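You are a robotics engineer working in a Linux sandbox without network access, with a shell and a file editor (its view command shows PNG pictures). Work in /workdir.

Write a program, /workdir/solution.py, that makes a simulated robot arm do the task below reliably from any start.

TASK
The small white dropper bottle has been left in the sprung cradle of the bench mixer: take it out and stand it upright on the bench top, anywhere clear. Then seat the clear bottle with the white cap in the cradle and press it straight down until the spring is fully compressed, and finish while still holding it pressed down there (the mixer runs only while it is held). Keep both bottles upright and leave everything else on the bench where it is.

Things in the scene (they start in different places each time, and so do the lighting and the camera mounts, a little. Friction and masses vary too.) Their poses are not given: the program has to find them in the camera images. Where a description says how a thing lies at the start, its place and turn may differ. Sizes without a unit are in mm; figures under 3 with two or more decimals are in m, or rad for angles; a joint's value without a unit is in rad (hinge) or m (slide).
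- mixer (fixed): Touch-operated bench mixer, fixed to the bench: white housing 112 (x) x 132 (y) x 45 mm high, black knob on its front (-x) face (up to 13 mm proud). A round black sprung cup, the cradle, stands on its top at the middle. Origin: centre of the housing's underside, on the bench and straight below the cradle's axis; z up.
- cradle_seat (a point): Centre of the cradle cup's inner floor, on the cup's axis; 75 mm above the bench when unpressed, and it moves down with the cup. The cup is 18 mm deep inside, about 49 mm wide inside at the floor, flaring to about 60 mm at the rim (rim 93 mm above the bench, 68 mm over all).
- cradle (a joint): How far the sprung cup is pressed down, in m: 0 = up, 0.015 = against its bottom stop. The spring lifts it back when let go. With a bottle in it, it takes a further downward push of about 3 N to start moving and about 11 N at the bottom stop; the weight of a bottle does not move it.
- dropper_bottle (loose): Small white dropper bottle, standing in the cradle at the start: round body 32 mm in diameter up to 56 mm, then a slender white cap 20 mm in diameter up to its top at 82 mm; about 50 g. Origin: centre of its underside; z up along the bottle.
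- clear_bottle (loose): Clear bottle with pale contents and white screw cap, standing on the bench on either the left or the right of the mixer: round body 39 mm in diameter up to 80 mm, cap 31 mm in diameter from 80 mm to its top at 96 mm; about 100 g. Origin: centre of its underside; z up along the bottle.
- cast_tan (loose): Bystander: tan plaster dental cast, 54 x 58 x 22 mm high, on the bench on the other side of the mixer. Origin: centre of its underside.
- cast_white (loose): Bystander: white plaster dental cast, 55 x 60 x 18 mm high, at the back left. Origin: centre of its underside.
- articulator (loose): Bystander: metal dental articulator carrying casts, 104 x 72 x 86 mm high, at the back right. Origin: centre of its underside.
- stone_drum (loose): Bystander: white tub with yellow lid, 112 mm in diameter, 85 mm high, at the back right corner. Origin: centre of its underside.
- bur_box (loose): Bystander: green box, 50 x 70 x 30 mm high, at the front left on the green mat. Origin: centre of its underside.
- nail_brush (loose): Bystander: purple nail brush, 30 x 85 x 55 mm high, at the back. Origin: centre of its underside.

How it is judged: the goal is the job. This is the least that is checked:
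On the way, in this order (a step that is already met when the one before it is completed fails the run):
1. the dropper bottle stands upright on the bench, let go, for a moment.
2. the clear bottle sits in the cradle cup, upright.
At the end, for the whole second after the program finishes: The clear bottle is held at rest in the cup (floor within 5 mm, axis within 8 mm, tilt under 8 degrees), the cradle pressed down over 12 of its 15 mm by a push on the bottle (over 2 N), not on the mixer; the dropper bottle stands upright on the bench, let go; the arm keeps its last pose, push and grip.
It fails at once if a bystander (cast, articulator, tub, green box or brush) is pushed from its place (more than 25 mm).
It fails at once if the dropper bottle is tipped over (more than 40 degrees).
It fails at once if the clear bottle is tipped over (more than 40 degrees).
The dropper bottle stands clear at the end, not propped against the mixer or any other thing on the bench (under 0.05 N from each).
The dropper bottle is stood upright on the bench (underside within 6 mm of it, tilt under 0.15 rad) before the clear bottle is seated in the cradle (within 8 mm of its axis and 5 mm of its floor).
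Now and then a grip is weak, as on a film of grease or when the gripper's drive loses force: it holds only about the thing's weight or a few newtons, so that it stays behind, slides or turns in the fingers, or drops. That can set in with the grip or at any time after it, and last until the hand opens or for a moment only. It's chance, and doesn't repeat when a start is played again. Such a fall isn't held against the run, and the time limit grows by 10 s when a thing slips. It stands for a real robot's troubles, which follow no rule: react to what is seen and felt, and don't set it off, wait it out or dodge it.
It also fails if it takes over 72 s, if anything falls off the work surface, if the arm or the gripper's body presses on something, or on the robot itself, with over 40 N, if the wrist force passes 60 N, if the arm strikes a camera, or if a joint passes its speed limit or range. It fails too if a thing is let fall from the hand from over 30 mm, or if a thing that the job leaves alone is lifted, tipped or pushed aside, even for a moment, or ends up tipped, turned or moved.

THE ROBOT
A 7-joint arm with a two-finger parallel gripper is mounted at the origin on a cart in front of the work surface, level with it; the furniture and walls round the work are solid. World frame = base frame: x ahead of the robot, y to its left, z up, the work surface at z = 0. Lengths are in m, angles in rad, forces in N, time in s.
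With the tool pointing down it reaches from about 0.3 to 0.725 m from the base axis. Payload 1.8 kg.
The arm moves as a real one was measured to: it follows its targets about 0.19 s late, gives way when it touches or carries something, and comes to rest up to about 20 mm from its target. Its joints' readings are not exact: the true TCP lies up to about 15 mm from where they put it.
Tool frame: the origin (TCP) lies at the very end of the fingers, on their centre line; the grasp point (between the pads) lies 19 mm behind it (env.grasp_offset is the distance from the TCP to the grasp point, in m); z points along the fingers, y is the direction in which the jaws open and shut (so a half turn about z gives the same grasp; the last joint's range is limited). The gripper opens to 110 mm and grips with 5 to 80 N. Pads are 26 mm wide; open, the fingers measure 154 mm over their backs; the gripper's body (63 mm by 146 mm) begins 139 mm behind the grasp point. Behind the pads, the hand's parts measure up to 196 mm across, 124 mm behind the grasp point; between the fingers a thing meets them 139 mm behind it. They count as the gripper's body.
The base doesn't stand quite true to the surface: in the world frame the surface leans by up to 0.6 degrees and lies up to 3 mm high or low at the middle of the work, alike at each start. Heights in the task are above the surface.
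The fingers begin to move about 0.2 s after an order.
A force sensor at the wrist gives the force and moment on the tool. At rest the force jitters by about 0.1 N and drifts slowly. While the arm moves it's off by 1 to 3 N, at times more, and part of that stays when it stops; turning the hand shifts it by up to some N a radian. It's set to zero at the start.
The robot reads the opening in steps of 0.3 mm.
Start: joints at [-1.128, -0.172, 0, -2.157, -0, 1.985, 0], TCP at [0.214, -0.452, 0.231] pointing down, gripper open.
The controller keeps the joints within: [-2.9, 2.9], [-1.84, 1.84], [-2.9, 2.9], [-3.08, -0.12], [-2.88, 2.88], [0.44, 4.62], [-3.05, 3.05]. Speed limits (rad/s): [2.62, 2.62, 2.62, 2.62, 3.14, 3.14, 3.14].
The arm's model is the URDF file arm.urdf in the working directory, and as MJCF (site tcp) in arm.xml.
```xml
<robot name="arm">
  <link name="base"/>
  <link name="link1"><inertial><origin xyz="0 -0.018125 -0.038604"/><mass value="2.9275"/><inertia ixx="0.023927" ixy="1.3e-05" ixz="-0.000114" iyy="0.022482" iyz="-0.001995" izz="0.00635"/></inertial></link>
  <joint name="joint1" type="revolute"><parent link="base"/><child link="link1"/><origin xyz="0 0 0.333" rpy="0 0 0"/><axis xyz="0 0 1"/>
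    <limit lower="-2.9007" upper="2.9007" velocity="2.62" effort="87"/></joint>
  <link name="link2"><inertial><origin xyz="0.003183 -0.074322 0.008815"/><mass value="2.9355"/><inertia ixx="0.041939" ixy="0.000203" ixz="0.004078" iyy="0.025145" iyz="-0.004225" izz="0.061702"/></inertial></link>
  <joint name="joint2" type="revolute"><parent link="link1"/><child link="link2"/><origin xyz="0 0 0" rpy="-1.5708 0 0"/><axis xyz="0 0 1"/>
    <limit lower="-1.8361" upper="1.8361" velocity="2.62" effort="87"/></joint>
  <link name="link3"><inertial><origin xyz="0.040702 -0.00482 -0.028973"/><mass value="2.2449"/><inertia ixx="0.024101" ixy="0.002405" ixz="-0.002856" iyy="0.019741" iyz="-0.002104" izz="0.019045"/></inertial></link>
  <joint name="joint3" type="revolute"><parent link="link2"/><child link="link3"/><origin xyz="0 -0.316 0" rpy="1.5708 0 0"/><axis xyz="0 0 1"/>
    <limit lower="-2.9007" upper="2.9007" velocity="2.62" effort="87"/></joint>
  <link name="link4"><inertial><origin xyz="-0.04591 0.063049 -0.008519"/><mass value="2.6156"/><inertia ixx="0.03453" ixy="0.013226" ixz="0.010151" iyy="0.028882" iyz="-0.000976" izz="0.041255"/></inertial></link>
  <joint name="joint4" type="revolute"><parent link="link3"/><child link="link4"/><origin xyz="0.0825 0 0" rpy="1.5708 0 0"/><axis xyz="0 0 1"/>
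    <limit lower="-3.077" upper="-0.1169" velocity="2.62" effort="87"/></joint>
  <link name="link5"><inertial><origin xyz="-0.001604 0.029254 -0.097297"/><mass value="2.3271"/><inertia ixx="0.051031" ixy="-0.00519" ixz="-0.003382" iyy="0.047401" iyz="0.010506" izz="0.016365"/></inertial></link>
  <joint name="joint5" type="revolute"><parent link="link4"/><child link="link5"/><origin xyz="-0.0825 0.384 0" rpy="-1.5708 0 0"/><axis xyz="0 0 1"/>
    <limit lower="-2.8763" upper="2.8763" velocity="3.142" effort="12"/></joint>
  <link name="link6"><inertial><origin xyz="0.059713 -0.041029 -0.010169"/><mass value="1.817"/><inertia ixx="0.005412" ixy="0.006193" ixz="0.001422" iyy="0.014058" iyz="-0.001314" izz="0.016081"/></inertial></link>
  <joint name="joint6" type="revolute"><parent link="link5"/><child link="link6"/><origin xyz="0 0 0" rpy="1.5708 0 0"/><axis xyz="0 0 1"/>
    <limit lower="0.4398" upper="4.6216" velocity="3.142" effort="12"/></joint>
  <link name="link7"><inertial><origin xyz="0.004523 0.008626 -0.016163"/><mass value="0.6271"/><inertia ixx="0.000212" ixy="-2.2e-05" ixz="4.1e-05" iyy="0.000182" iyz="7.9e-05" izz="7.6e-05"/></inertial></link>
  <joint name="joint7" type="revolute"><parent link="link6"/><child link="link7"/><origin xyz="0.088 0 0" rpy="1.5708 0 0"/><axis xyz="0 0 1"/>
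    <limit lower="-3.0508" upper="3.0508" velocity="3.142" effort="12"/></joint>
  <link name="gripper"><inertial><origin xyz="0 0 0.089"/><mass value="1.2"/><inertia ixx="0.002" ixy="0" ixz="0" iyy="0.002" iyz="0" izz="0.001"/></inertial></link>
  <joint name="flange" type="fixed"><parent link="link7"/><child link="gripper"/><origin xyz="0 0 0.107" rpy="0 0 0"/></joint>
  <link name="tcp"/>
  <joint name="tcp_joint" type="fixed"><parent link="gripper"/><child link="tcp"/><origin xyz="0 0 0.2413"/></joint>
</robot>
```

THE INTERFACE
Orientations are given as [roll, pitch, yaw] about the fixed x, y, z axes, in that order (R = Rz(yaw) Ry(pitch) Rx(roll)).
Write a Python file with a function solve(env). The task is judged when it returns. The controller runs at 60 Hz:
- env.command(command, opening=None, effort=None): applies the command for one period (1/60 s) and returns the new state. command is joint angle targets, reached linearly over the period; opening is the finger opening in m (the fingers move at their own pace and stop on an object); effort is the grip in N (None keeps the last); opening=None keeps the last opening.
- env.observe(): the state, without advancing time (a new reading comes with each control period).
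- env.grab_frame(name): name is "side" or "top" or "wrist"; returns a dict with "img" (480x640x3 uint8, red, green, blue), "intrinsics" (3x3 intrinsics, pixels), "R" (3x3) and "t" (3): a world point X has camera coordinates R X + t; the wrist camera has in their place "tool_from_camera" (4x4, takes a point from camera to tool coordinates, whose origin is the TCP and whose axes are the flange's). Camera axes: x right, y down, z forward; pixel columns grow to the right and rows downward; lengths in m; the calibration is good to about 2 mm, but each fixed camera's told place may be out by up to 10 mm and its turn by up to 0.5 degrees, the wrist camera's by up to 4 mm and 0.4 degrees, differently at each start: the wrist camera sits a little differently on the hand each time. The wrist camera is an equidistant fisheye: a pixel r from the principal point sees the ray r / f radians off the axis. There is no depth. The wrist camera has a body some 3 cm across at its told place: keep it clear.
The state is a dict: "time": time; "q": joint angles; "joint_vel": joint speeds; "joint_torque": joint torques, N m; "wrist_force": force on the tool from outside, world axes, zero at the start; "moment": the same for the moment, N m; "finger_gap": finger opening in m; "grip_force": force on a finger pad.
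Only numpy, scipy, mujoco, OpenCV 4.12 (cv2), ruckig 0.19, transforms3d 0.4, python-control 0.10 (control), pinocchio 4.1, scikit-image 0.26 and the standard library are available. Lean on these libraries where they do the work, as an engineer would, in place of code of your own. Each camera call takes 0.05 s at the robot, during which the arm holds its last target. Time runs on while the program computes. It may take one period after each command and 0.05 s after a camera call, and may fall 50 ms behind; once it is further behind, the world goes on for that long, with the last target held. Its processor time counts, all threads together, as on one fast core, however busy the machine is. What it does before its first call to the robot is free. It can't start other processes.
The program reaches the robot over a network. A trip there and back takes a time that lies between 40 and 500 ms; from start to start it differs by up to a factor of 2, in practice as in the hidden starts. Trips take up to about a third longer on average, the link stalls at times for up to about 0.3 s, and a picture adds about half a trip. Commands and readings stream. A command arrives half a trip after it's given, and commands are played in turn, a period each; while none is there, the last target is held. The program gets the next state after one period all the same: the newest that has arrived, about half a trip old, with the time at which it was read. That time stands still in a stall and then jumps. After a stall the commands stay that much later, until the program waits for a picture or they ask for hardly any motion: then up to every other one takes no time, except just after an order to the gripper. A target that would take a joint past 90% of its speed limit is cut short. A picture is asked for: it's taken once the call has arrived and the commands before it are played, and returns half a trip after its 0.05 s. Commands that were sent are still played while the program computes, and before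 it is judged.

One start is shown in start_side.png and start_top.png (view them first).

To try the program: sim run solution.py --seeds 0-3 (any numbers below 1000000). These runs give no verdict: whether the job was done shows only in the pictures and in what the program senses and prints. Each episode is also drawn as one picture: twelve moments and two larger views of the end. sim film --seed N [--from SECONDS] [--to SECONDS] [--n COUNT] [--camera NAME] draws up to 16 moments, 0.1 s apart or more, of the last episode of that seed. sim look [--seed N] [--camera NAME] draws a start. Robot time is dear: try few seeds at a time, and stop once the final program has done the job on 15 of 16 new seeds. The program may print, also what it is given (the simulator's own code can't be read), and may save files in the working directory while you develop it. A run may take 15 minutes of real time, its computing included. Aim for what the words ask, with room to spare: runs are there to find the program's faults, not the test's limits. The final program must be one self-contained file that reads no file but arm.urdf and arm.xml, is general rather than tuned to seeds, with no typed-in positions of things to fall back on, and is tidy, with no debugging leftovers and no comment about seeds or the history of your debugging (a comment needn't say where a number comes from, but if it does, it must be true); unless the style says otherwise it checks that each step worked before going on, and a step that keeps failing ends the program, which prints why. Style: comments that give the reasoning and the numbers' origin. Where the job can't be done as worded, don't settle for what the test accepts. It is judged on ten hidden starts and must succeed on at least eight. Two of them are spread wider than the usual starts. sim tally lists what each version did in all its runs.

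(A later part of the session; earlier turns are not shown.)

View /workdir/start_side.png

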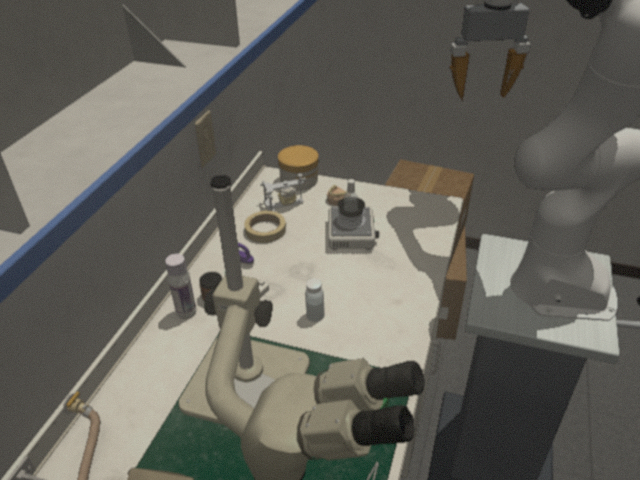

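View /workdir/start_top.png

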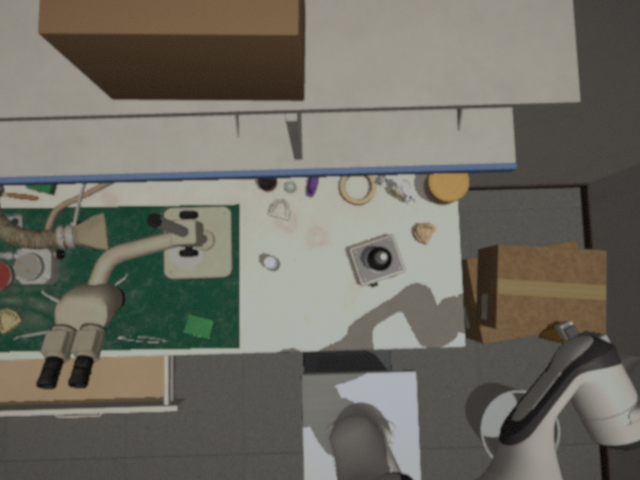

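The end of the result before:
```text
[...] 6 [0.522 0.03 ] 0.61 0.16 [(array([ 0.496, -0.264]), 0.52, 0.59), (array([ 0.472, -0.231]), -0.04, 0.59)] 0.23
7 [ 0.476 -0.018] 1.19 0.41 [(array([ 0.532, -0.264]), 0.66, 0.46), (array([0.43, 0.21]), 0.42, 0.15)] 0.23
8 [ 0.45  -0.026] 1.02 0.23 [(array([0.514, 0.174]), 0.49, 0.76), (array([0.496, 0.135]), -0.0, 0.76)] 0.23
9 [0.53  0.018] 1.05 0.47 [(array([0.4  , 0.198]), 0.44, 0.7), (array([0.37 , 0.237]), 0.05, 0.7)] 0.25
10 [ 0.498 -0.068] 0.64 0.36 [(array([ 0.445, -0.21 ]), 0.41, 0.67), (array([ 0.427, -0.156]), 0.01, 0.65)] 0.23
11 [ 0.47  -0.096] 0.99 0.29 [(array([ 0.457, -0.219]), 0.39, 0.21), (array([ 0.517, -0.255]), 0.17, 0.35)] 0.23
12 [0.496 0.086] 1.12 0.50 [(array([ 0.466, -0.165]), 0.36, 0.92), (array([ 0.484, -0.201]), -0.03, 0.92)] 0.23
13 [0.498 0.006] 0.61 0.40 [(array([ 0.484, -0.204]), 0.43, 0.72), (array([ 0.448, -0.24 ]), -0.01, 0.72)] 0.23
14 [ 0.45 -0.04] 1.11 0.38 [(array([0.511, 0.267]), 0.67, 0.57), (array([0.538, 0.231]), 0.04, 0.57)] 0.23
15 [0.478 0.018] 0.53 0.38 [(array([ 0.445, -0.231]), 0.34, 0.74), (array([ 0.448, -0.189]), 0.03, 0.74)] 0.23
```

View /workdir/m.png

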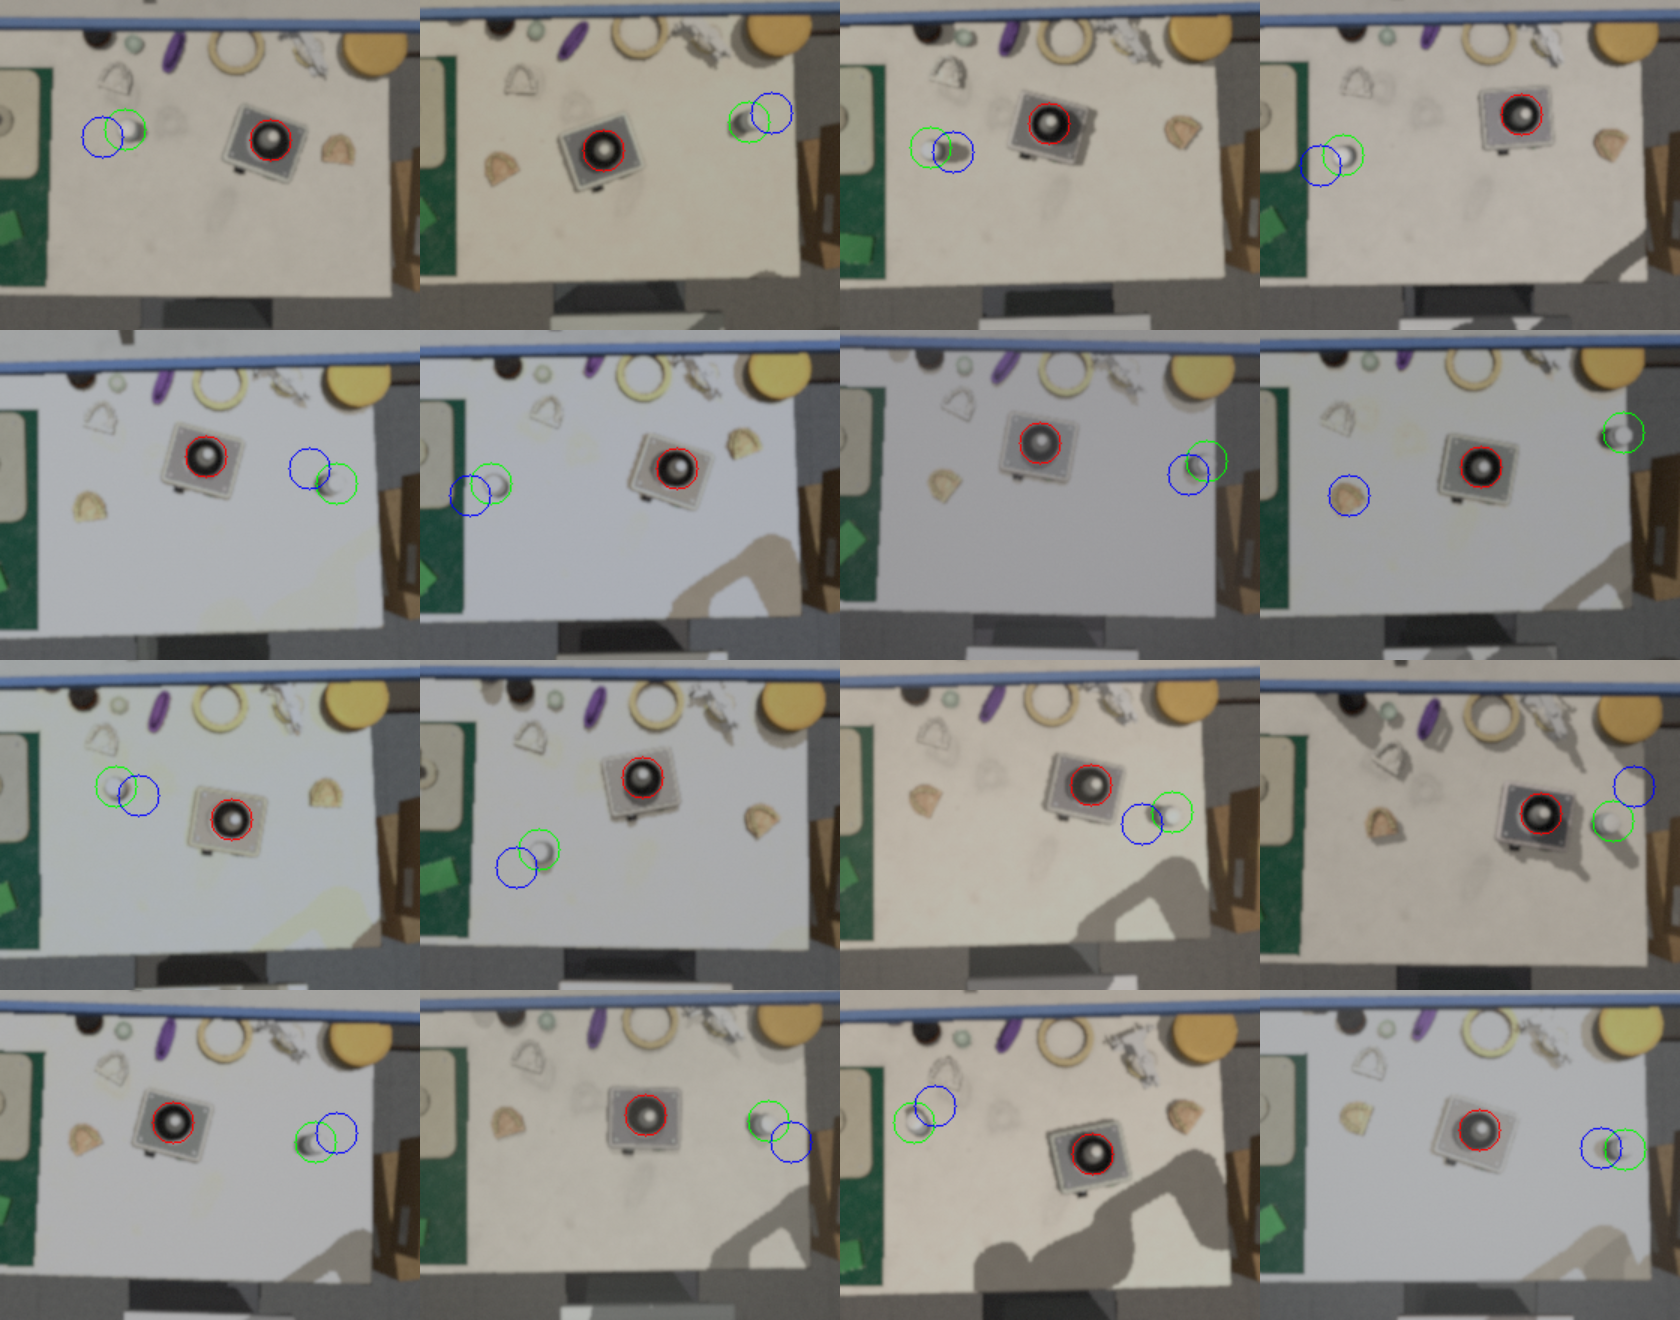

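```bash
cd /workdir; cat > probe1_body.py <<'E'
import mujoco, pickle, zlib
from scipy.spatial.transform import Rotation as Rot
M=mujoco.MjModel.from_xml_path('arm.xml');D=mujoco.MjData(M)
def fk(q):
    D.qpos[:]=q;mujoco.mj_kinematics(M,D);T=np.eye(4);T[:3,3]=D.site_xpos[0];T[:3,:3]=D.site_xmat[0].reshape(3,3);return T
def jac(q):
    fk(q);mujoco.mj_comPos(M,D);J=np.zeros((6,7));mujoco.mj_jacSite(M,D,J[:3],J[3:],0);return J
def rot(yaw,tilt): return Rot.from_euler('xyz',[np.pi,-tilt,yaw]).as_matrix()
def ik(p,q,n=3):
    R=rot(p[3],p[4]);q=q.copy();k=[0,1,3,4,5,6]
    for _ in range(n):
        T=fk(q);e=np.r_[p[:3]-T[:3,3],Rot.from_matrix(R@T[:3,:3].T).as_rotvec()]
        q[k]+=np.linalg.solve(jac(q)[:,k],e)
    return q
def solve(env):
    fr={n:env.grab_frame(n) for n in ('top','side','wrist')}
    tag='%08x'%zlib.crc32(np.round(fr['top']['t'],5).tobytes());print(tag)
    T=View(fr['top']);S=View(fr['side']);c,_,_=find_cup(T)
    G=grid(.28,.60,-.30,.34,.003,0);B=G.reshape(-1,3)
    st=score(T,B,[('ring',.0155,.096,0),('near',.0195,.001,0),('far',.0195,.07,0)],8).reshape(G.shape[:2]);ss=score(S,B,[BOTTLE[0],BOTTLE[1],BOTTLE[1],BOTTLE[2]],8).reshape(G.shape[:2])
    sc=st+ndimage.maximum_filter(ss,(13,21)); sc[np.linalg.norm(G[...,:2]-c[:2],axis=2)<.085]=-1
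    b=G[np.unravel_index(sc.argmax(),sc.shape)]
    class A: pass
    a=A();a.q=np.array(env.observe()['q']);a.p=np.r_[fk(a.q)[:3,3],a.q[0],0];a.bias=np.zeros(7);log=[];pics=[]
    def step(ki=0,op=None):
        s=env.command(a.q+a.bias,op);a.s=s;a.bias+=ki/60*(a.q-s['q']);log.append((s,a.q.copy(),a.bias.copy()))
    def move(p,t):
        p0=a.p.copy();n=int(t*60)
        for i in range(1,n+1):
            u=i/n;a.p=p0+(np.array(p)-p0)*(u**3*(10-15*u+6*u*u));a.q=ik(a.p,a.q,2);step()
    def hold(t,ki=0,op=None):
        for i in range(int(t*60)): step(ki,op)
    def pic(n):
        f=env.grab_frame('wrist');s=env.observe();pics.append((n,f,s));print(n,s['time'],np.round((fk(s['q'])[:3,3]-a.p[:3])*1e3,1),np.round(s['wrist_force'],1))
    def over(o,z,back=0):
        y=np.arctan2(o[1],o[0]);return [o[0]-back*np.cos(y),o[1]-back*np.sin(y),z,y,.21]
    move(over(c,.2),2.5);hold(1);pic('cup');hold(1.5,2);pic('cup2')
    move(over(c,.2,.06),1);hold(.7);pic('cupb')
    hold(1,0,.07);pic('g70');hold(1,0,.035);pic('g35');hold(1,0,.11)
    move(over(b,.2),1.5);move(over(b,.135),1);hold(.7);hold(1.5,2);pic('bot')
    move(over(b,.135,.07),1);hold(.7);pic('botb')
    move(over(b,.135,-.03),1);hold(.7);pic('botf')
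    pickle.dump((fr,c,b,log,pics),open(f'data/p1_{tag}.pkl','wb'))
E
cat vis.py probe1_body.py > probe1.py; sim run probe1.py --seeds 4-4;  sim run probe1.py --seeds 2-2
```

```text
seed 4: ran (20.91 s, 0.28 s of it while the program computed)
  peaks (forces smoothed over 0.04 s; joint_speed as a share of its limit): {'wrist_N': 1.33, 'joint_speed': 0.38}
  printed:
    3f6d5f34
    cup 4.3667 [-3.2 -1.2 -0.2] [1. 0. 0.]
    cup2 6.0083 [ 0.1  0.1 -0.1] [ 0.6  0.1 -0.2]
    cupb 7.8417 [13.5  0.8 -0. ] [ 0.9  0.2 -0.2]
    g70 8.975 [13.5  0.8 -0. ] [ 0.7  0.1 -0.2]
    g35 10.1 [13.5  0.8 -0. ] [ 0.9  0.2 -0.2]
    bot 15.925 [ 0.1 -0.2  0.1] [ 0.5 -0.3  0.2]
    botb 17.75 [ 1.4 -1.2 -1. ] [ 0.5 -0.   0.1]
    botf 19.5833 [-7.   2.7  2.5] [ 0.3 -0.2 -0.2]
seed 4 drawn, picture: /workdir/pics/film_19_4.png
1 run
seed 2: ran (21.01 s, 0.28 s of it while the program computed)
  peaks (forces smoothed over 0.04 s; joint_speed as a share of its limit): {'wrist_N': 1.11, 'joint_speed': 0.38}
  printed:
    ae0fdee5
    cup 4.4 [-3.2 -1.3 -0.2] [ 0.1 -0.   0.1]
    cup2 6.0333 [ 0.1  0.1 -0.1] [-0.3  0.3  0.3]
    cupb 7.8583 [14.2  0.9  0. ] [-0.2  0.1  0. ]
    g70 9.0 [14.2  0.9  0. ] [ 0.   0.2 -0.2]
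    g35 10.1417 [14.2  0.8  0.1] [-0.1  0.3 -0.2]
    bot 15.9917 [ 0.3 -0.5  0.2] [-0.3  0.1  0.2]
    botb 17.825 [-0.8 -0.7 -1.3] [ 0.1  0.3 -0.4]
    botf 19.6833 [-5.3 -3.2  2.7] [-0.1  0.2 -0. ]
seed 2 drawn, picture: /workdir/pics/film_20_2.png
1 run
```

```bash
cd /workdir; python -c "import matplotlib; print(matplotlib.__version__)"; cat > t2.py <<'E'
import pickle,cv2,numpy as np
from probe1 import *
np.set_printoptions(precision=1,suppress=True,linewidth=200)
t=[]
for tag in('3f6d5f34','ae0fdee5'):
    fr,c,b,log,pics=pickle.load(open(f'data/p1_{tag}.pkl','rb'))
    P={n:f['img'][...,::-1] for n,f,s in pics}
    t+= [np.hstack([P[k] for k in('cup2','cupb','g35')]),np.hstack([P[k] for k in('bot','botb','botf')])]
cv2.imwrite('m.png',np.vstack(t))
for s,q,bias in log[::12]:
    print('%.2f'%s['time'],(q+bias-s['q'])*1e3,(fk(s['q'])[:3,3]-fk(q)[:3,3])*1e3,s['wrist_force'],'%.1f'%(s['finger_gap']*1e3))
E
python t2.py
```

View /workdir/m.png

```text
3.11.2
0.77 [-0.   2.  -0.   2.6  0.  -2.5  0.2] [-0.  0.  0.] [-0.1 -0.2 -0.2] 110.4
0.97 [ 5.3 -4.3  0.  -4.9  0.  -0.2 -1.2] [-1.7 -2.7  0.2] [0.1 0.1 0. ] 110.4
1.18 [ 32.2 -36.6  -0.8 -42.9   0.1  11.8  -7.6] [ -9.3 -16.3   1.1] [-0.9 -0.7 -0. ] 110.4
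1.38 [  77.6 -100.3   -1.6 -114.5    0.5   34.7  -18.2] [-19.6 -41.3   2.6] [-0.3 -2.1 -0.9] 110.4
1.57 [ 134.1 -158.    -4.1 -173.1    1.3   61.3  -20.3] [-30.6 -64.5   3. ] [-1.   0.1  0.2] 110.4
1.77 [ 193.7 -176.1   -8.9 -188.1    1.6   72.1  -10.6] [-38.4 -83.    4.9] [-0.2 -1.5 -0.5] 110.4
1.98 [ 242.1 -144.7  -14.8 -159.    -0.1   80.5   11. ] [-43.2 -92.6   6.8] [-1.8  1.  -2. ] 110.4
2.17 [258.7 -72.6 -18.5 -99.3  -3.9  90.5  32.6] [-45.4 -93.1   7.7] [ 0.3  2.3 -0.4] 110.4
2.38 [231.5   6.7 -19.3 -33.6  -6.9  93.7  23.7] [-43.4 -84.3   7.6] [-1.5  0.5 -0.1] 110.4
2.58 [176.6  64.9 -19.2  17.7  -6.6  84.1   2.3] [-38.6 -67.4   8.4] [-0.1  1.1  2.2] 110.4
2.77 [122.1  89.5 -19.3  51.6  -3.7  58.7 -14.3] [-33.7 -48.5   6.7] [-0.2  2.9 -2.3] 110.4
2.98 [ 66.5  67.4 -19.3  47.5  -0.9  32.  -26.5] [-22.9 -25.1   3.3] [0.5 0.1 0.3] 110.4
3.17 [ 30.7  30.8 -19.2  22.3   0.1  16.8 -25.5] [-11.3  -7.7   1.1] [0.6 0.  0.1] 110.4
3.38 [ 15.1   7.5 -17.1   4.5   0.1  11.4 -17.7] [-4.7 -0.4 -0.4] [0.2 0.2 0.5] 110.4
3.58 [ 13.8   3.  -14.3   0.2   0.1  11.4 -12.7] [-3.4 -0.9 -0.4] [0.2 0.  0.4] 110.4
3.77 [ 13.8   3.  -13.3  -0.    0.1  11.4 -11.3] [-3.2 -1.3 -0.3] [-0.1 -0.   0.2] 110.4
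3.97 [ 13.8   3.  -13.3  -0.1   0.1  11.4 -11.2] [-3.2 -1.3 -0.2] [-0.2 -0.3  0.3] 110.4
4.17 [ 13.8   3.  -13.3  -0.    0.1  11.4 -11.2] [-3.2 -1.3 -0.3] [ 0.1 -0.2  0.3] 110.4
4.52 [ 17.    3.7 -16.4  -0.    0.1  14.1 -13.9] [-3.2 -1.3 -0.3] [ 0.1 -0.3  0.2] 110.4
4.71 [ 21.1   4.9 -20.4  -0.1   0.1  18.  -16.7] [-3.  -1.2 -0.2] [ 0.1 -0.4  0.6] 110.4
4.92 [ 20.4   6.1 -19.9  -0.1   0.2  18.3 -15.9] [-2.  -0.7  0.4] [ 0.2 -0.3 -0.1] 110.4
5.12 [ 18.1   6.7 -17.5  -0.1   0.2  17.1 -14.2] [-1.  -0.3  0.6] [-0.  -0.3 -0.3] 110.4
5.32 [ 15.8   6.2 -15.4  -0.1   0.2  15.5 -12.5] [-0.3 -0.   0.4] [ 0.1  0.2 -0.2] 110.4
5.51 [ 14.4   5.4 -14.1  -0.2   0.2  14.4 -11.6] [0.  0.1 0.1] [-0.6  0.   0.2] 110.4
5.72 [ 13.8   4.8 -13.5  -0.2   0.3  13.8 -11.2] [ 0.1  0.1 -0.1] [-0.3 -0.   0.2] 110.4
6.05 [ 13.4   4.5 -13.1  -0.2   0.3  13.7 -10.9] [ 0.1  0.1 -0.1] [-0.5  0.1  0.4] 110.4
6.25 [ 13.4  -8.9 -13.1 -13.    0.3  12.9 -10.9] [ 4.4  0.3 -0.1] [-0.2 -0.1  0.1] 110.4
6.45 [ 13.4 -61.6 -13.1 -61.1   0.3   8.4 -11. ] [20.9  1.1 -0.1] [-0.3 -0.   0.4] 110.4
6.64 [  13.4 -126.7  -13.2 -113.9    0.4   -1.6  -11. ] [39.4  2.  -1.5] [-0.  -0.2 -0.5] 110.4
6.85 [  13.4 -128.1  -13.1 -105.2    0.4  -11.   -11. ] [38.   1.9 -3.2] [0.9 0.1 0.4] 110.4
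7.05 [ 13.4 -74.1 -13.1 -57.6   0.4 -13.1 -11. ] [24.2  1.2 -1.6] [-0.4  0.6 -0. ] 110.4
7.24 [ 13.3 -38.2 -13.1 -29.1   0.4 -13.1 -11. ] [16.   0.9  0. ] [-0.4 -0.3  0.4] 110.4
7.45 [ 13.3 -31.3 -13.1 -23.3   0.4 -13.1 -11. ] [14.3  0.9  0.1] [-0.   0.2 -0.2] 110.4
7.65 [ 13.3 -31.4 -13.1 -23.1   0.4 -13.1 -11. ] [14.2  0.8  0. ] [-0.2  0.1 -0.1] 110.4
7.98 [ 13.3 -31.3 -13.1 -23.1   0.3 -13.1 -11. ] [14.2  0.9  0. ] [ 0.   0.2 -0.2] 110.4
8.18 [ 13.3 -31.3 -13.1 -23.1   0.4 -13.1 -10.9] [14.2  0.9  0.1] [-0.  -0.  -0.2] 96.4
8.38 [ 13.3 -31.3 -13.2 -23.1   0.3 -13.1 -11. ] [14.2  0.9  0. ] [-0.3  0.   0.1] 70.4
8.57 [ 13.3 -31.4 -13.2 -23.1   0.4 -13.1 -11. ] [14.2  0.8  0. ] [ 0.   0.3 -0.3] 70.1
8.78 [ 13.3 -31.3 -13.1 -23.1   0.4 -13.1 -11. ] [14.2  0.8  0. ] [-0.1  0.3 -0.3] 70.1
9.11 [ 13.3 -31.4 -13.1 -23.1   0.4 -13.1 -11. ] [14.2  0.9  0. ] [-0.2  0.3 -0.1] 70.1
9.31 [ 13.3 -31.4 -13.1 -23.1   0.4 -13.1 -10.9] [14.2  0.9  0. ] [ 0.1  0.3 -0.1] 58.4
9.52 [ 13.3 -31.4 -13.1 -23.1   0.3 -13.1 -11. ] [14.2  0.8  0. ] [-0.2  0.3  0.1] 35.3
9.62 [ 13.3 -31.3 -13.1 -23.1   0.4 -13.1 -11. ] [14.2  0.9  0. ] [-0.1  0.2 -0.2] 35.0
9.92 [ 13.3 -31.3 -13.1 -23.1   0.4 -13.1 -11. ] [14.2  0.8  0. ] [-0.1 -0.  -0.1] 35.0
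10.26 [ 13.2 -31.3 -13.1 -23.1   0.3 -13.1 -11. ] [14.2  0.9  0. ] [-0.1  0.  -0.1] 35.0
10.46 [ 13.3 -31.3 -13.1 -23.1   0.4 -13.1 -10.9] [14.2  0.9  0.1] [-0.1  0.1 -0.1] 49.3
10.65 [ 13.3 -31.3 -13.1 -23.1   0.4 -13.1 -11. ] [14.2  0.9  0. ] [-0.1  0.1 -0.1] 106.6
10.86 [ 13.3 -31.3 -13.1 -23.1   0.4 -13.1 -10.9] [14.2  0.9  0. ] [-0.2  0.3  0. ] 110.1
11.06 [ 13.3 -31.3 -13.2 -23.1   0.4 -13.1 -10.9] [14.2  0.9  0. ] [-0.1  0.1 -0.1] 110.1
11.26 [ 15.2 -30.8 -13.1 -22.7   0.3 -13.  -10.6] [14.1 -0.   0. ] [-0.   0.1 -0. ] 110.1
11.46 [ 44.3 -22.7 -13.1 -16.4  -0.9 -11.3  -5.8] [ 12.6 -13.    0. ] [-0.1 -0.1  0.1] 110.1
11.66 [ 99.8   3.8 -13.1   4.7  -3.2  -6.    4.2] [  8.3 -38.3   0.1] [ 0.1 -0.4 -0.3] 110.1
11.86 [140.2  54.7 -13.1  47.   -5.1   2.7  11.5] [  0.1 -59.3   0.1] [ 0.3 -1.8  0.2] 110.1
12.06 [141.  101.8 -13.1  86.   -4.4  10.7   8.7] [ -7.  -65.3   1.5] [-0.3  0.4 -0.4] 110.1
12.26 [107.9 108.5 -13.1  91.9  -1.9  13.8  -1.4] [ -9.2 -53.9   3.1] [ 1.2 -0.8 -0.3] 110.1
12.46 [ 60.4  74.  -13.1  63.4  -0.   10.2  -9.1] [ -6.9 -29.7   2.6] [ 0.6 -0.4  0.5] 110.1
12.66 [ 22.4  27.2 -13.1  22.4   0.3   9.1 -10.5] [-3.2 -6.7  0.6] [0.6 0.3 0.6] 110.1
12.85 [ 12.6  11.1 -13.2  -3.4   0.3  21.8 -10.5] [-0.3  0.4  3.7] [-0.2  0.9  0.5] 110.1
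13.05 [ 12.7  29.  -11.4 -31.7   0.3  68.6 -10.4] [ 0.9  0.  20.4] [0.  0.3 0.3] 110.1
13.26 [ 12.6  44.4 -10.9 -54.6   0.3 102.3 -10.4] [ 4.3  1.5 34.8] [0.2 2.3 1.2] 110.1
13.46 [ 12.7  34.9 -10.9 -42.8   0.3  81.8 -10.4] [ 5.   1.8 26.6] [ 0.3 -0.4  0.7] 110.1
13.66 [ 12.7   4.9 -10.9 -22.4   0.3  37.3 -10.5] [3.9 1.2 7.4] [ 0.3 -0.2 -0.5] 110.1
13.86 [ 12.7  -9.6 -10.9 -18.    0.3  21.8 -10.5] [ 3.8  1.2 -0.1] [ 0.3 -0.3 -0.6] 110.1
14.05 [ 12.7  -9.7 -10.9 -18.    0.3  20.6 -10.5] [4.2 1.4 0.1] [0.3 0.1 0.1] 110.1
14.26 [ 12.7  -9.7 -11.  -18.    0.3  20.4 -10.4] [4.2 1.4 0.1] [ 0.2  0.  -0.2] 110.1
14.46 [ 12.2 -13.2 -10.2 -22.2   0.3  21.9 -10.2] [4.2 1.4 0.1] [ 0.1  0.3 -0. ] 110.1
14.66 [ 11.5 -19.   -8.9 -29.3   0.3  24.4  -9.7] [4.2 1.4 0.1] [ 0.3  0.4 -0.1] 110.1
14.86 [ 10.8 -24.9  -7.6 -36.    0.3  26.3  -9.3] [ 4.2  1.4 -0. ] [-0.   0.3 -0.1] 110.1
15.06 [ 10.1 -30.8  -6.3 -39.4   0.3  24.9  -8.8] [ 3.7  1.1 -1. ] [-0.3  0.2  0.2] 110.1
15.26 [  9.4 -36.6  -5.1 -40.6   0.3  22.1  -8.4] [ 2.8  0.7 -2.3] [-0.5  0.4 -0.1] 110.1
15.45 [  8.6 -39.7  -3.8 -40.9   0.4  20.4  -7.9] [ 2.   0.3 -2.6] [0.1 0.1 0.5] 110.1
15.66 [  7.9 -37.6  -2.5 -39.    0.4  19.7  -7.4] [ 1.2 -0.1 -1.5] [-0.   0.4  0.1] 110.1
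16.01 [  7.2 -31.2  -1.4 -34.7   0.4  19.1  -7. ] [ 0.3 -0.5  0.2] [-0.2  0.1  0.4] 110.1
16.21 [  7.1 -44.7  -1.4 -49.7   0.4  20.3  -7.1] [4.5 1.6 0.4] [0.1 0.2 0.2] 110.1
16.40 [   7.1  -97.9   -1.4 -104.3    0.5   23.1   -7. ] [19.9  9.3 -0.2] [ 1.   0.1 -0.1] 110.1
16.61 [   7.1 -145.5   -1.4 -144.7    0.4   21.4   -7. ] [30.9 14.8 -2.3] [ 0.4  0.6 -0.3] 110.1
16.79 [   7.1 -141.6   -1.4 -132.5    0.5   16.8   -7.1] [27.1 13.  -3.7] [-0.5 -0.5 -0.3] 110.1
17.01 [  7.1 -75.9  -1.3 -69.1   0.5  15.6  -7.1] [ 9.4  4.3 -2.9] [ 0.4 -0.3 -0.4] 110.1
17.19 [  7.1 -43.7  -1.4 -42.2   0.4  15.6  -7.1] [ 2.5  0.9 -1.3] [-0.8 -0.3  0.1] 110.1
17.41 [  7.1 -31.5  -1.4 -31.1   0.5  15.6  -7.1] [-0.6 -0.6 -1.2] [-0.3  0.5 -0.1] 110.1
17.60 [  7.1 -30.9  -1.4 -30.5   0.5  15.6  -7.1] [-0.8 -0.6 -1.3] [ 0.2  0.1 -0.2] 110.1
17.95 [  7.1 -26.4  -1.4 -26.6   0.5  16.1  -7.1] [-2.  -1.3 -1.3] [-0.1  0.  -0.3] 110.1
18.15 [ 7.1 29.6 -1.3 24.6  0.4 21.  -7. ] [-17.4  -8.9  -1.3] [-0.1  0.1 -0.5] 110.1
18.35 [  7.1 131.1  -1.3 122.8   0.4  15.8  -7. ] [-44.1 -22.1   1.1] [-0.1 -0.7 -0.1] 110.1
18.55 [  7.1 170.5  -1.4 161.    0.4   5.   -7.1] [-51.9 -26.1   8. ] [-0.7  1.3 -1.7] 110.1
18.74 [  7.1 113.5  -1.4 104.7   0.3  -1.   -7. ] [-33.6 -17.2  11.1] [1.6 2.  0.3] 110.1
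18.95 [ 7.1 29.4 -1.4 25.3  0.4 -1.2 -7. ] [-11.2  -6.2   6.7] [ 1.   1.3 -0.4] 110.1
19.15 [ 7.1  1.3 -1.4  3.   0.4 -1.2 -7. ] [-5.7 -3.5  2.6] [ 0.2  0.2 -0.1] 110.1
19.35 [ 6.9  0.3 -1.4  1.8  0.4 -1.2 -7. ] [-5.4 -3.2  2.6] [-0.2  0.1 -0. ] 110.1
```

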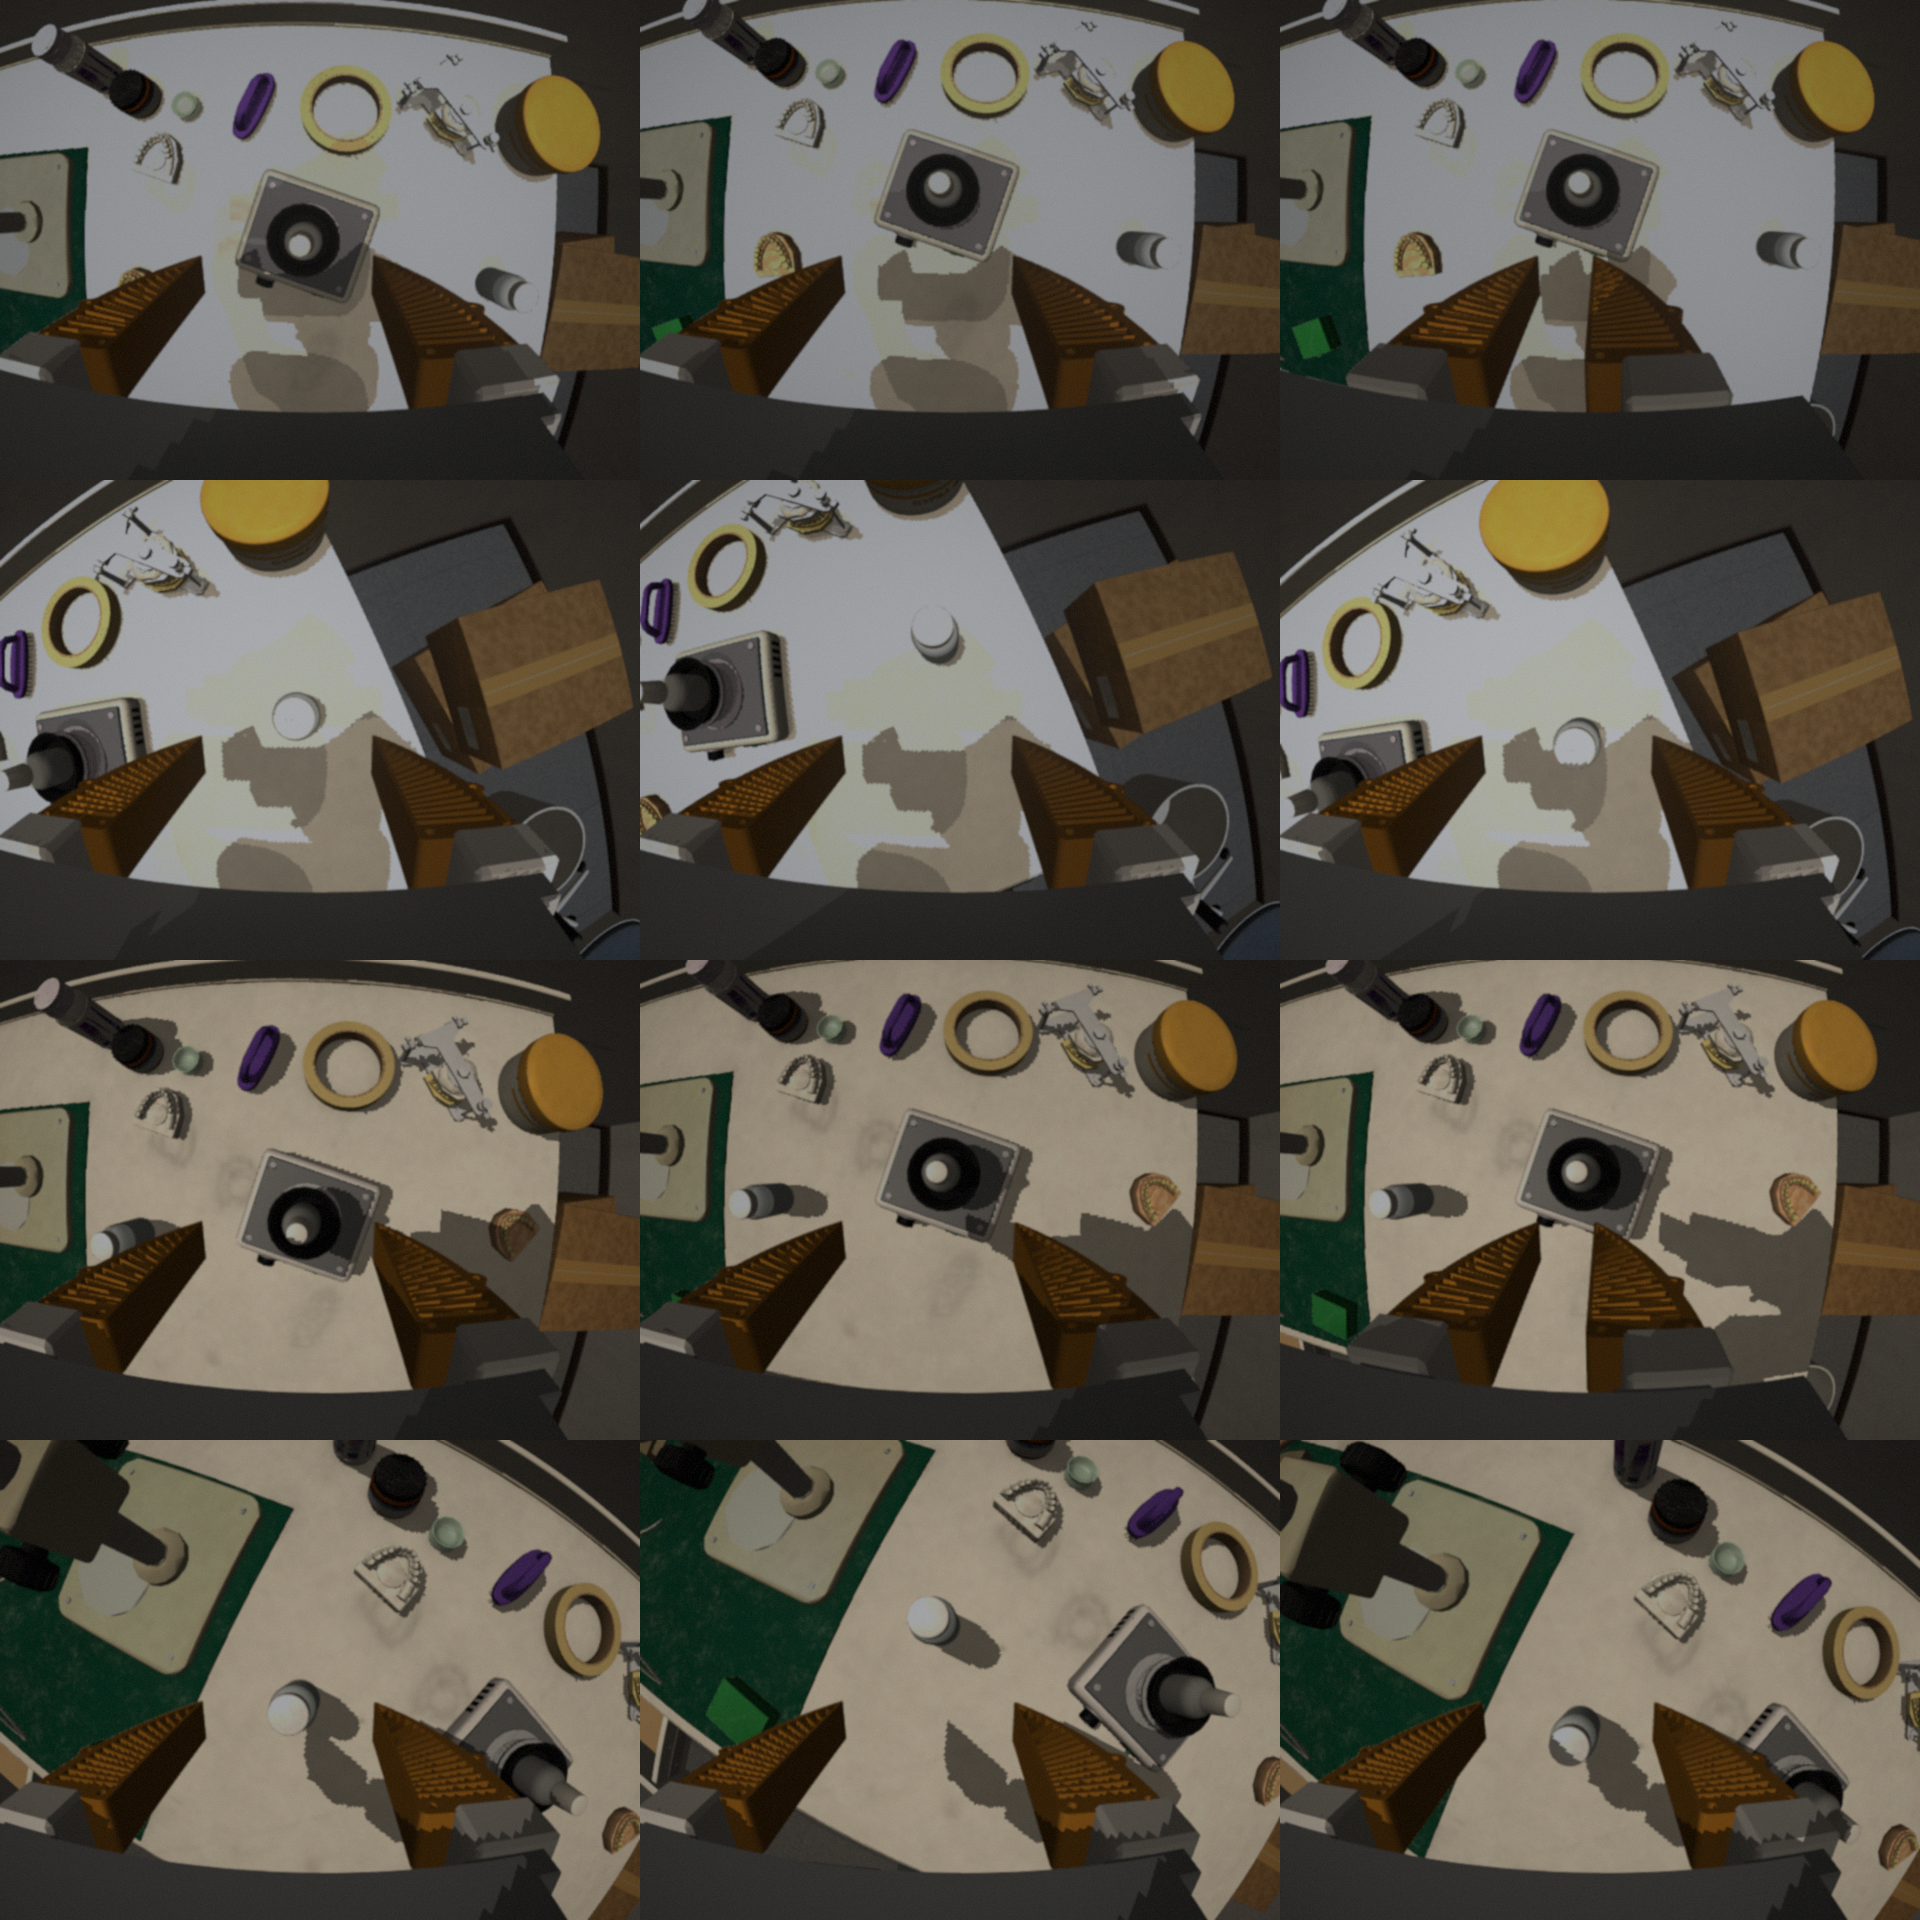

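```bash
cd /workdir; cat > t3.py <<'E'
import pickle,numpy as np,matplotlib;matplotlib.use('Agg');import matplotlib.pyplot as plt
from probe1 import *
np.set_printoptions(precision=2,suppress=True,linewidth=200)
fig,ax=plt.subplots(7,3,figsize=(20,18))
for tag in('3f6d5f34','ae0fdee5'):
    fr,c,b,log,pics=pickle.load(open(f'data/p1_{tag}.pkl','rb'))
    t=np.array([s['time'] for s,_,_ in log]);q=np.array([s['q'] for s,_,_ in log]);v=np.array([s['joint_vel'] for s,_,_ in log]);tau=np.array([s['joint_torque'] for s,_,_ in log]);u=np.array([a+b for _,a,b in log])
    g=[]
    for qq in q: D.qpos[:]=qq;D.qvel[:]=0;mujoco.mj_forward(M,D);g.append(D.qfrc_bias.copy())
    g=np.array(g);k=7;e=np.roll(u,k,0)-q;e[:k]=0
    for j in range(7):
        ax[j,0].plot(t,e[:,j]*1e3);ax[j,1].plot(v[:,j],(e[:,j]-.17*v[:,j])*1e3,'.',ms=2);ax[j,2].plot(t,tau[:,j]-g[:,j])
        for a in ax[j]:a.grid(True)
plt.tight_layout();plt.savefig('m.png',dpi=90)
E
python t3.py
```

View /workdir/m.png

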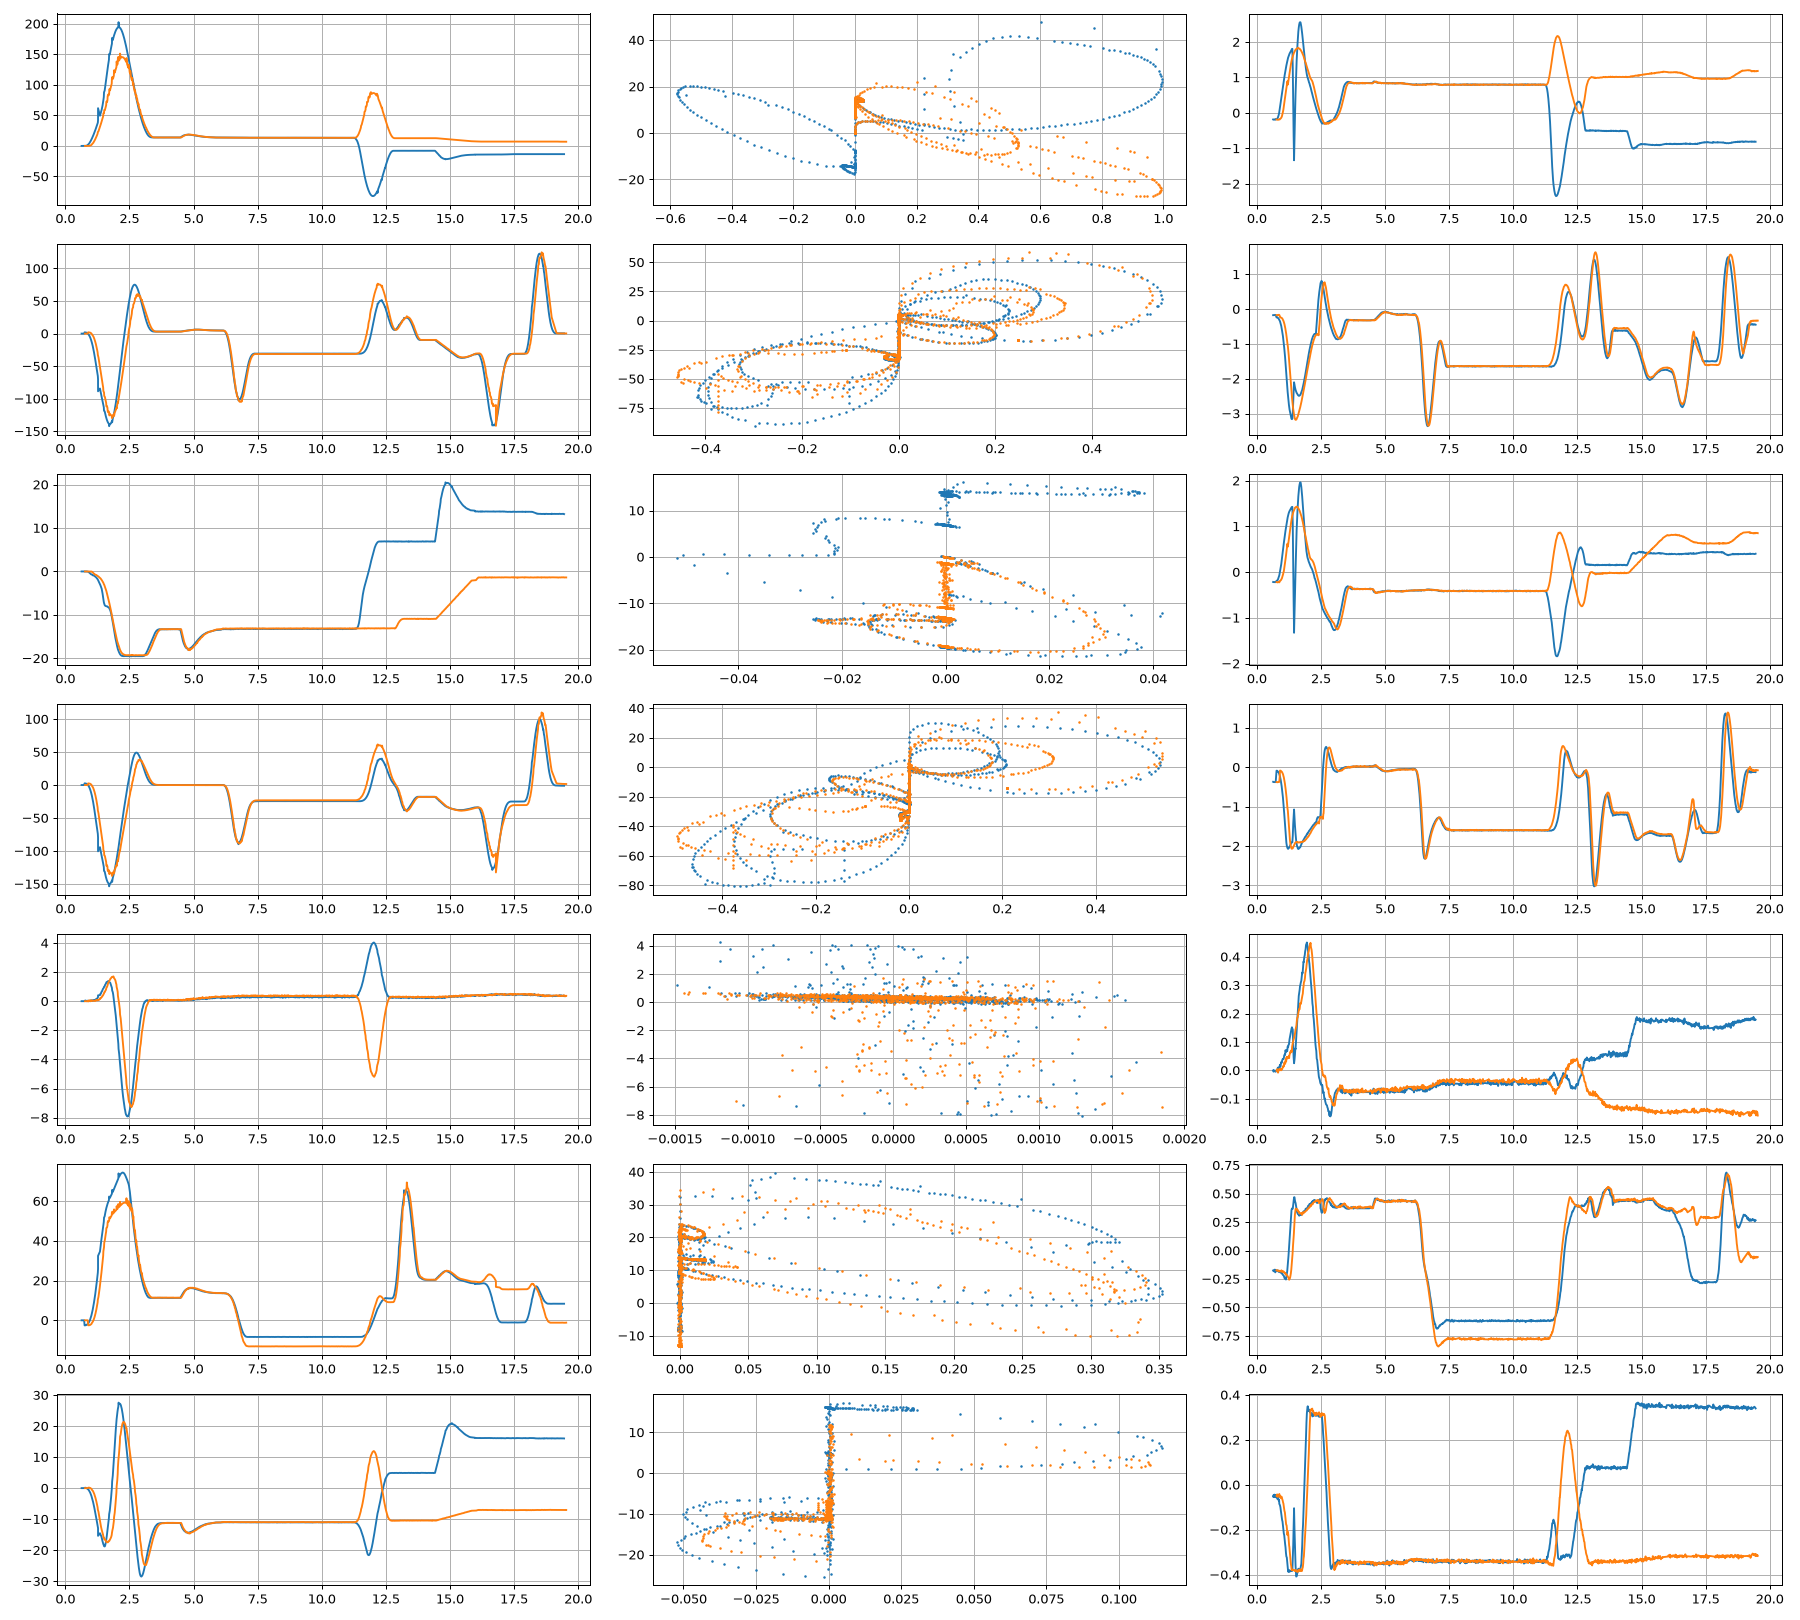

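```bash
cd /workdir; cat > t4.py <<'E'
import pickle,numpy as np
from probe1 import *
np.set_printoptions(precision=2,suppress=True,linewidth=200)
for tag in('3f6d5f34','ae0fdee5'):
    fr,c,b,log,pics=pickle.load(open(f'data/p1_{tag}.pkl','rb'))
    t=np.array([s['time'] for s,_,_ in log]);q=np.array([s['q'] for s,_,_ in log]);v=np.array([s['joint_vel'] for s,_,_ in log]);tau=np.array([s['joint_torque'] for s,_,_ in log]);u=np.array([a+b for _,a,b in log])
    g=[];Js=[];Ms=[]
    for qq in q:
        D.qpos[:]=qq;D.qvel[:]=0;mujoco.mj_forward(M,D);g.append(D.qfrc_bias.copy());Js.append(jac(qq))
    g=np.array(g);Js=np.array(Js)
    best=[]
    for k in range(2,14):
      for off in (0,.12,.2413):
        e=np.roll(u,k,0)-q;A=[];B=[]
        for i in range(100,len(t),2):
            if abs(v[i]).max()>.25: continue
            J=Js[i].copy();z=fk(q[i])[:3,2];J[:3]+=np.cross(J[3:].T,-off*z).T
            a=J[:3].T@J[:3];r=J[3:].T@J[3:]
            A.append(np.c_[np.diag(e[i]),a@e[i],r@e[i],-np.diag(v[i]),-a@v[i],-r@v[i],np.eye(7)]);B.append(tau[i]-g[i])
        A=np.vstack(A);B=np.hstack(B);x=np.linalg.lstsq(A,B,rcond=None)[0];best.append((np.std(A@x-B),k,off,x))
    r,k,off,x=min(best,key=lambda a:a[0]);print(r,k,off,x[:9],x[9:18],x[18:])
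    for j in range(7):
        for sg in(1,-1):
            m=(sg*v[:,j]>.004)&(sg*v[:,j]<.03)
            if m.sum()>5: print(j,sg,np.percentile((tau-g)[m,j],[25,50,75]))
E
python t4.py
```

```text
0.0866900534179444 8 0.2413 [ 45.38  24.33  43.83  16.67  99.96  26.15  12.29 458.55  12.7 ] [ 6.39  6.91  5.13  4.88 -0.4   2.18  1.51 41.22  2.02] [ 0.02 -0.41  0.04 -0.26 -0.02 -0.03 -0.06]
0 1 [0.83 0.84 0.84]
0 -1 [-0.91 -0.9  -0.89]
1 1 [-0.37 -0.14 -0.09]
1 -1 [-2.01 -1.86 -1.74]
2 1 [0.4  0.41 1.18]
2 -1 [-0.98 -0.45 -0.42]
3 1 [-0.1  -0.01  0.17]
3 -1 [-1.79 -1.73 -1.68]
5 1 [0.43 0.44 0.45]
6 1 [0.35 0.35 0.36]
6 -1 [-0.35 -0.35 -0.34]
0.03866815114197125 8 0.2413 [ 34.64  27.89  54.69  25.2   17.24  26.74   9.33 412.82  12.06] [ 5.08  7.23  6.97  5.99  1.34  2.3   1.47 37.66  1.51] [ 0.2  -0.35  0.21 -0.17 -0.02 -0.06 -0.1 ]
0 1 [0.83 0.84 0.84]
1 1 [-0.25 -0.15 -0.1 ]
1 -1 [-1.94 -1.82 -1.7 ]
2 1 [0.32 0.99 1.31]
2 -1 [-0.45 -0.42 -0.41]
3 1 [-0.08 -0.02  0.  ]
3 -1 [-1.76 -1.68 -1.63]
5 1 [0.43 0.44 0.45]
6 -1 [-0.36 -0.35 -0.35]
```

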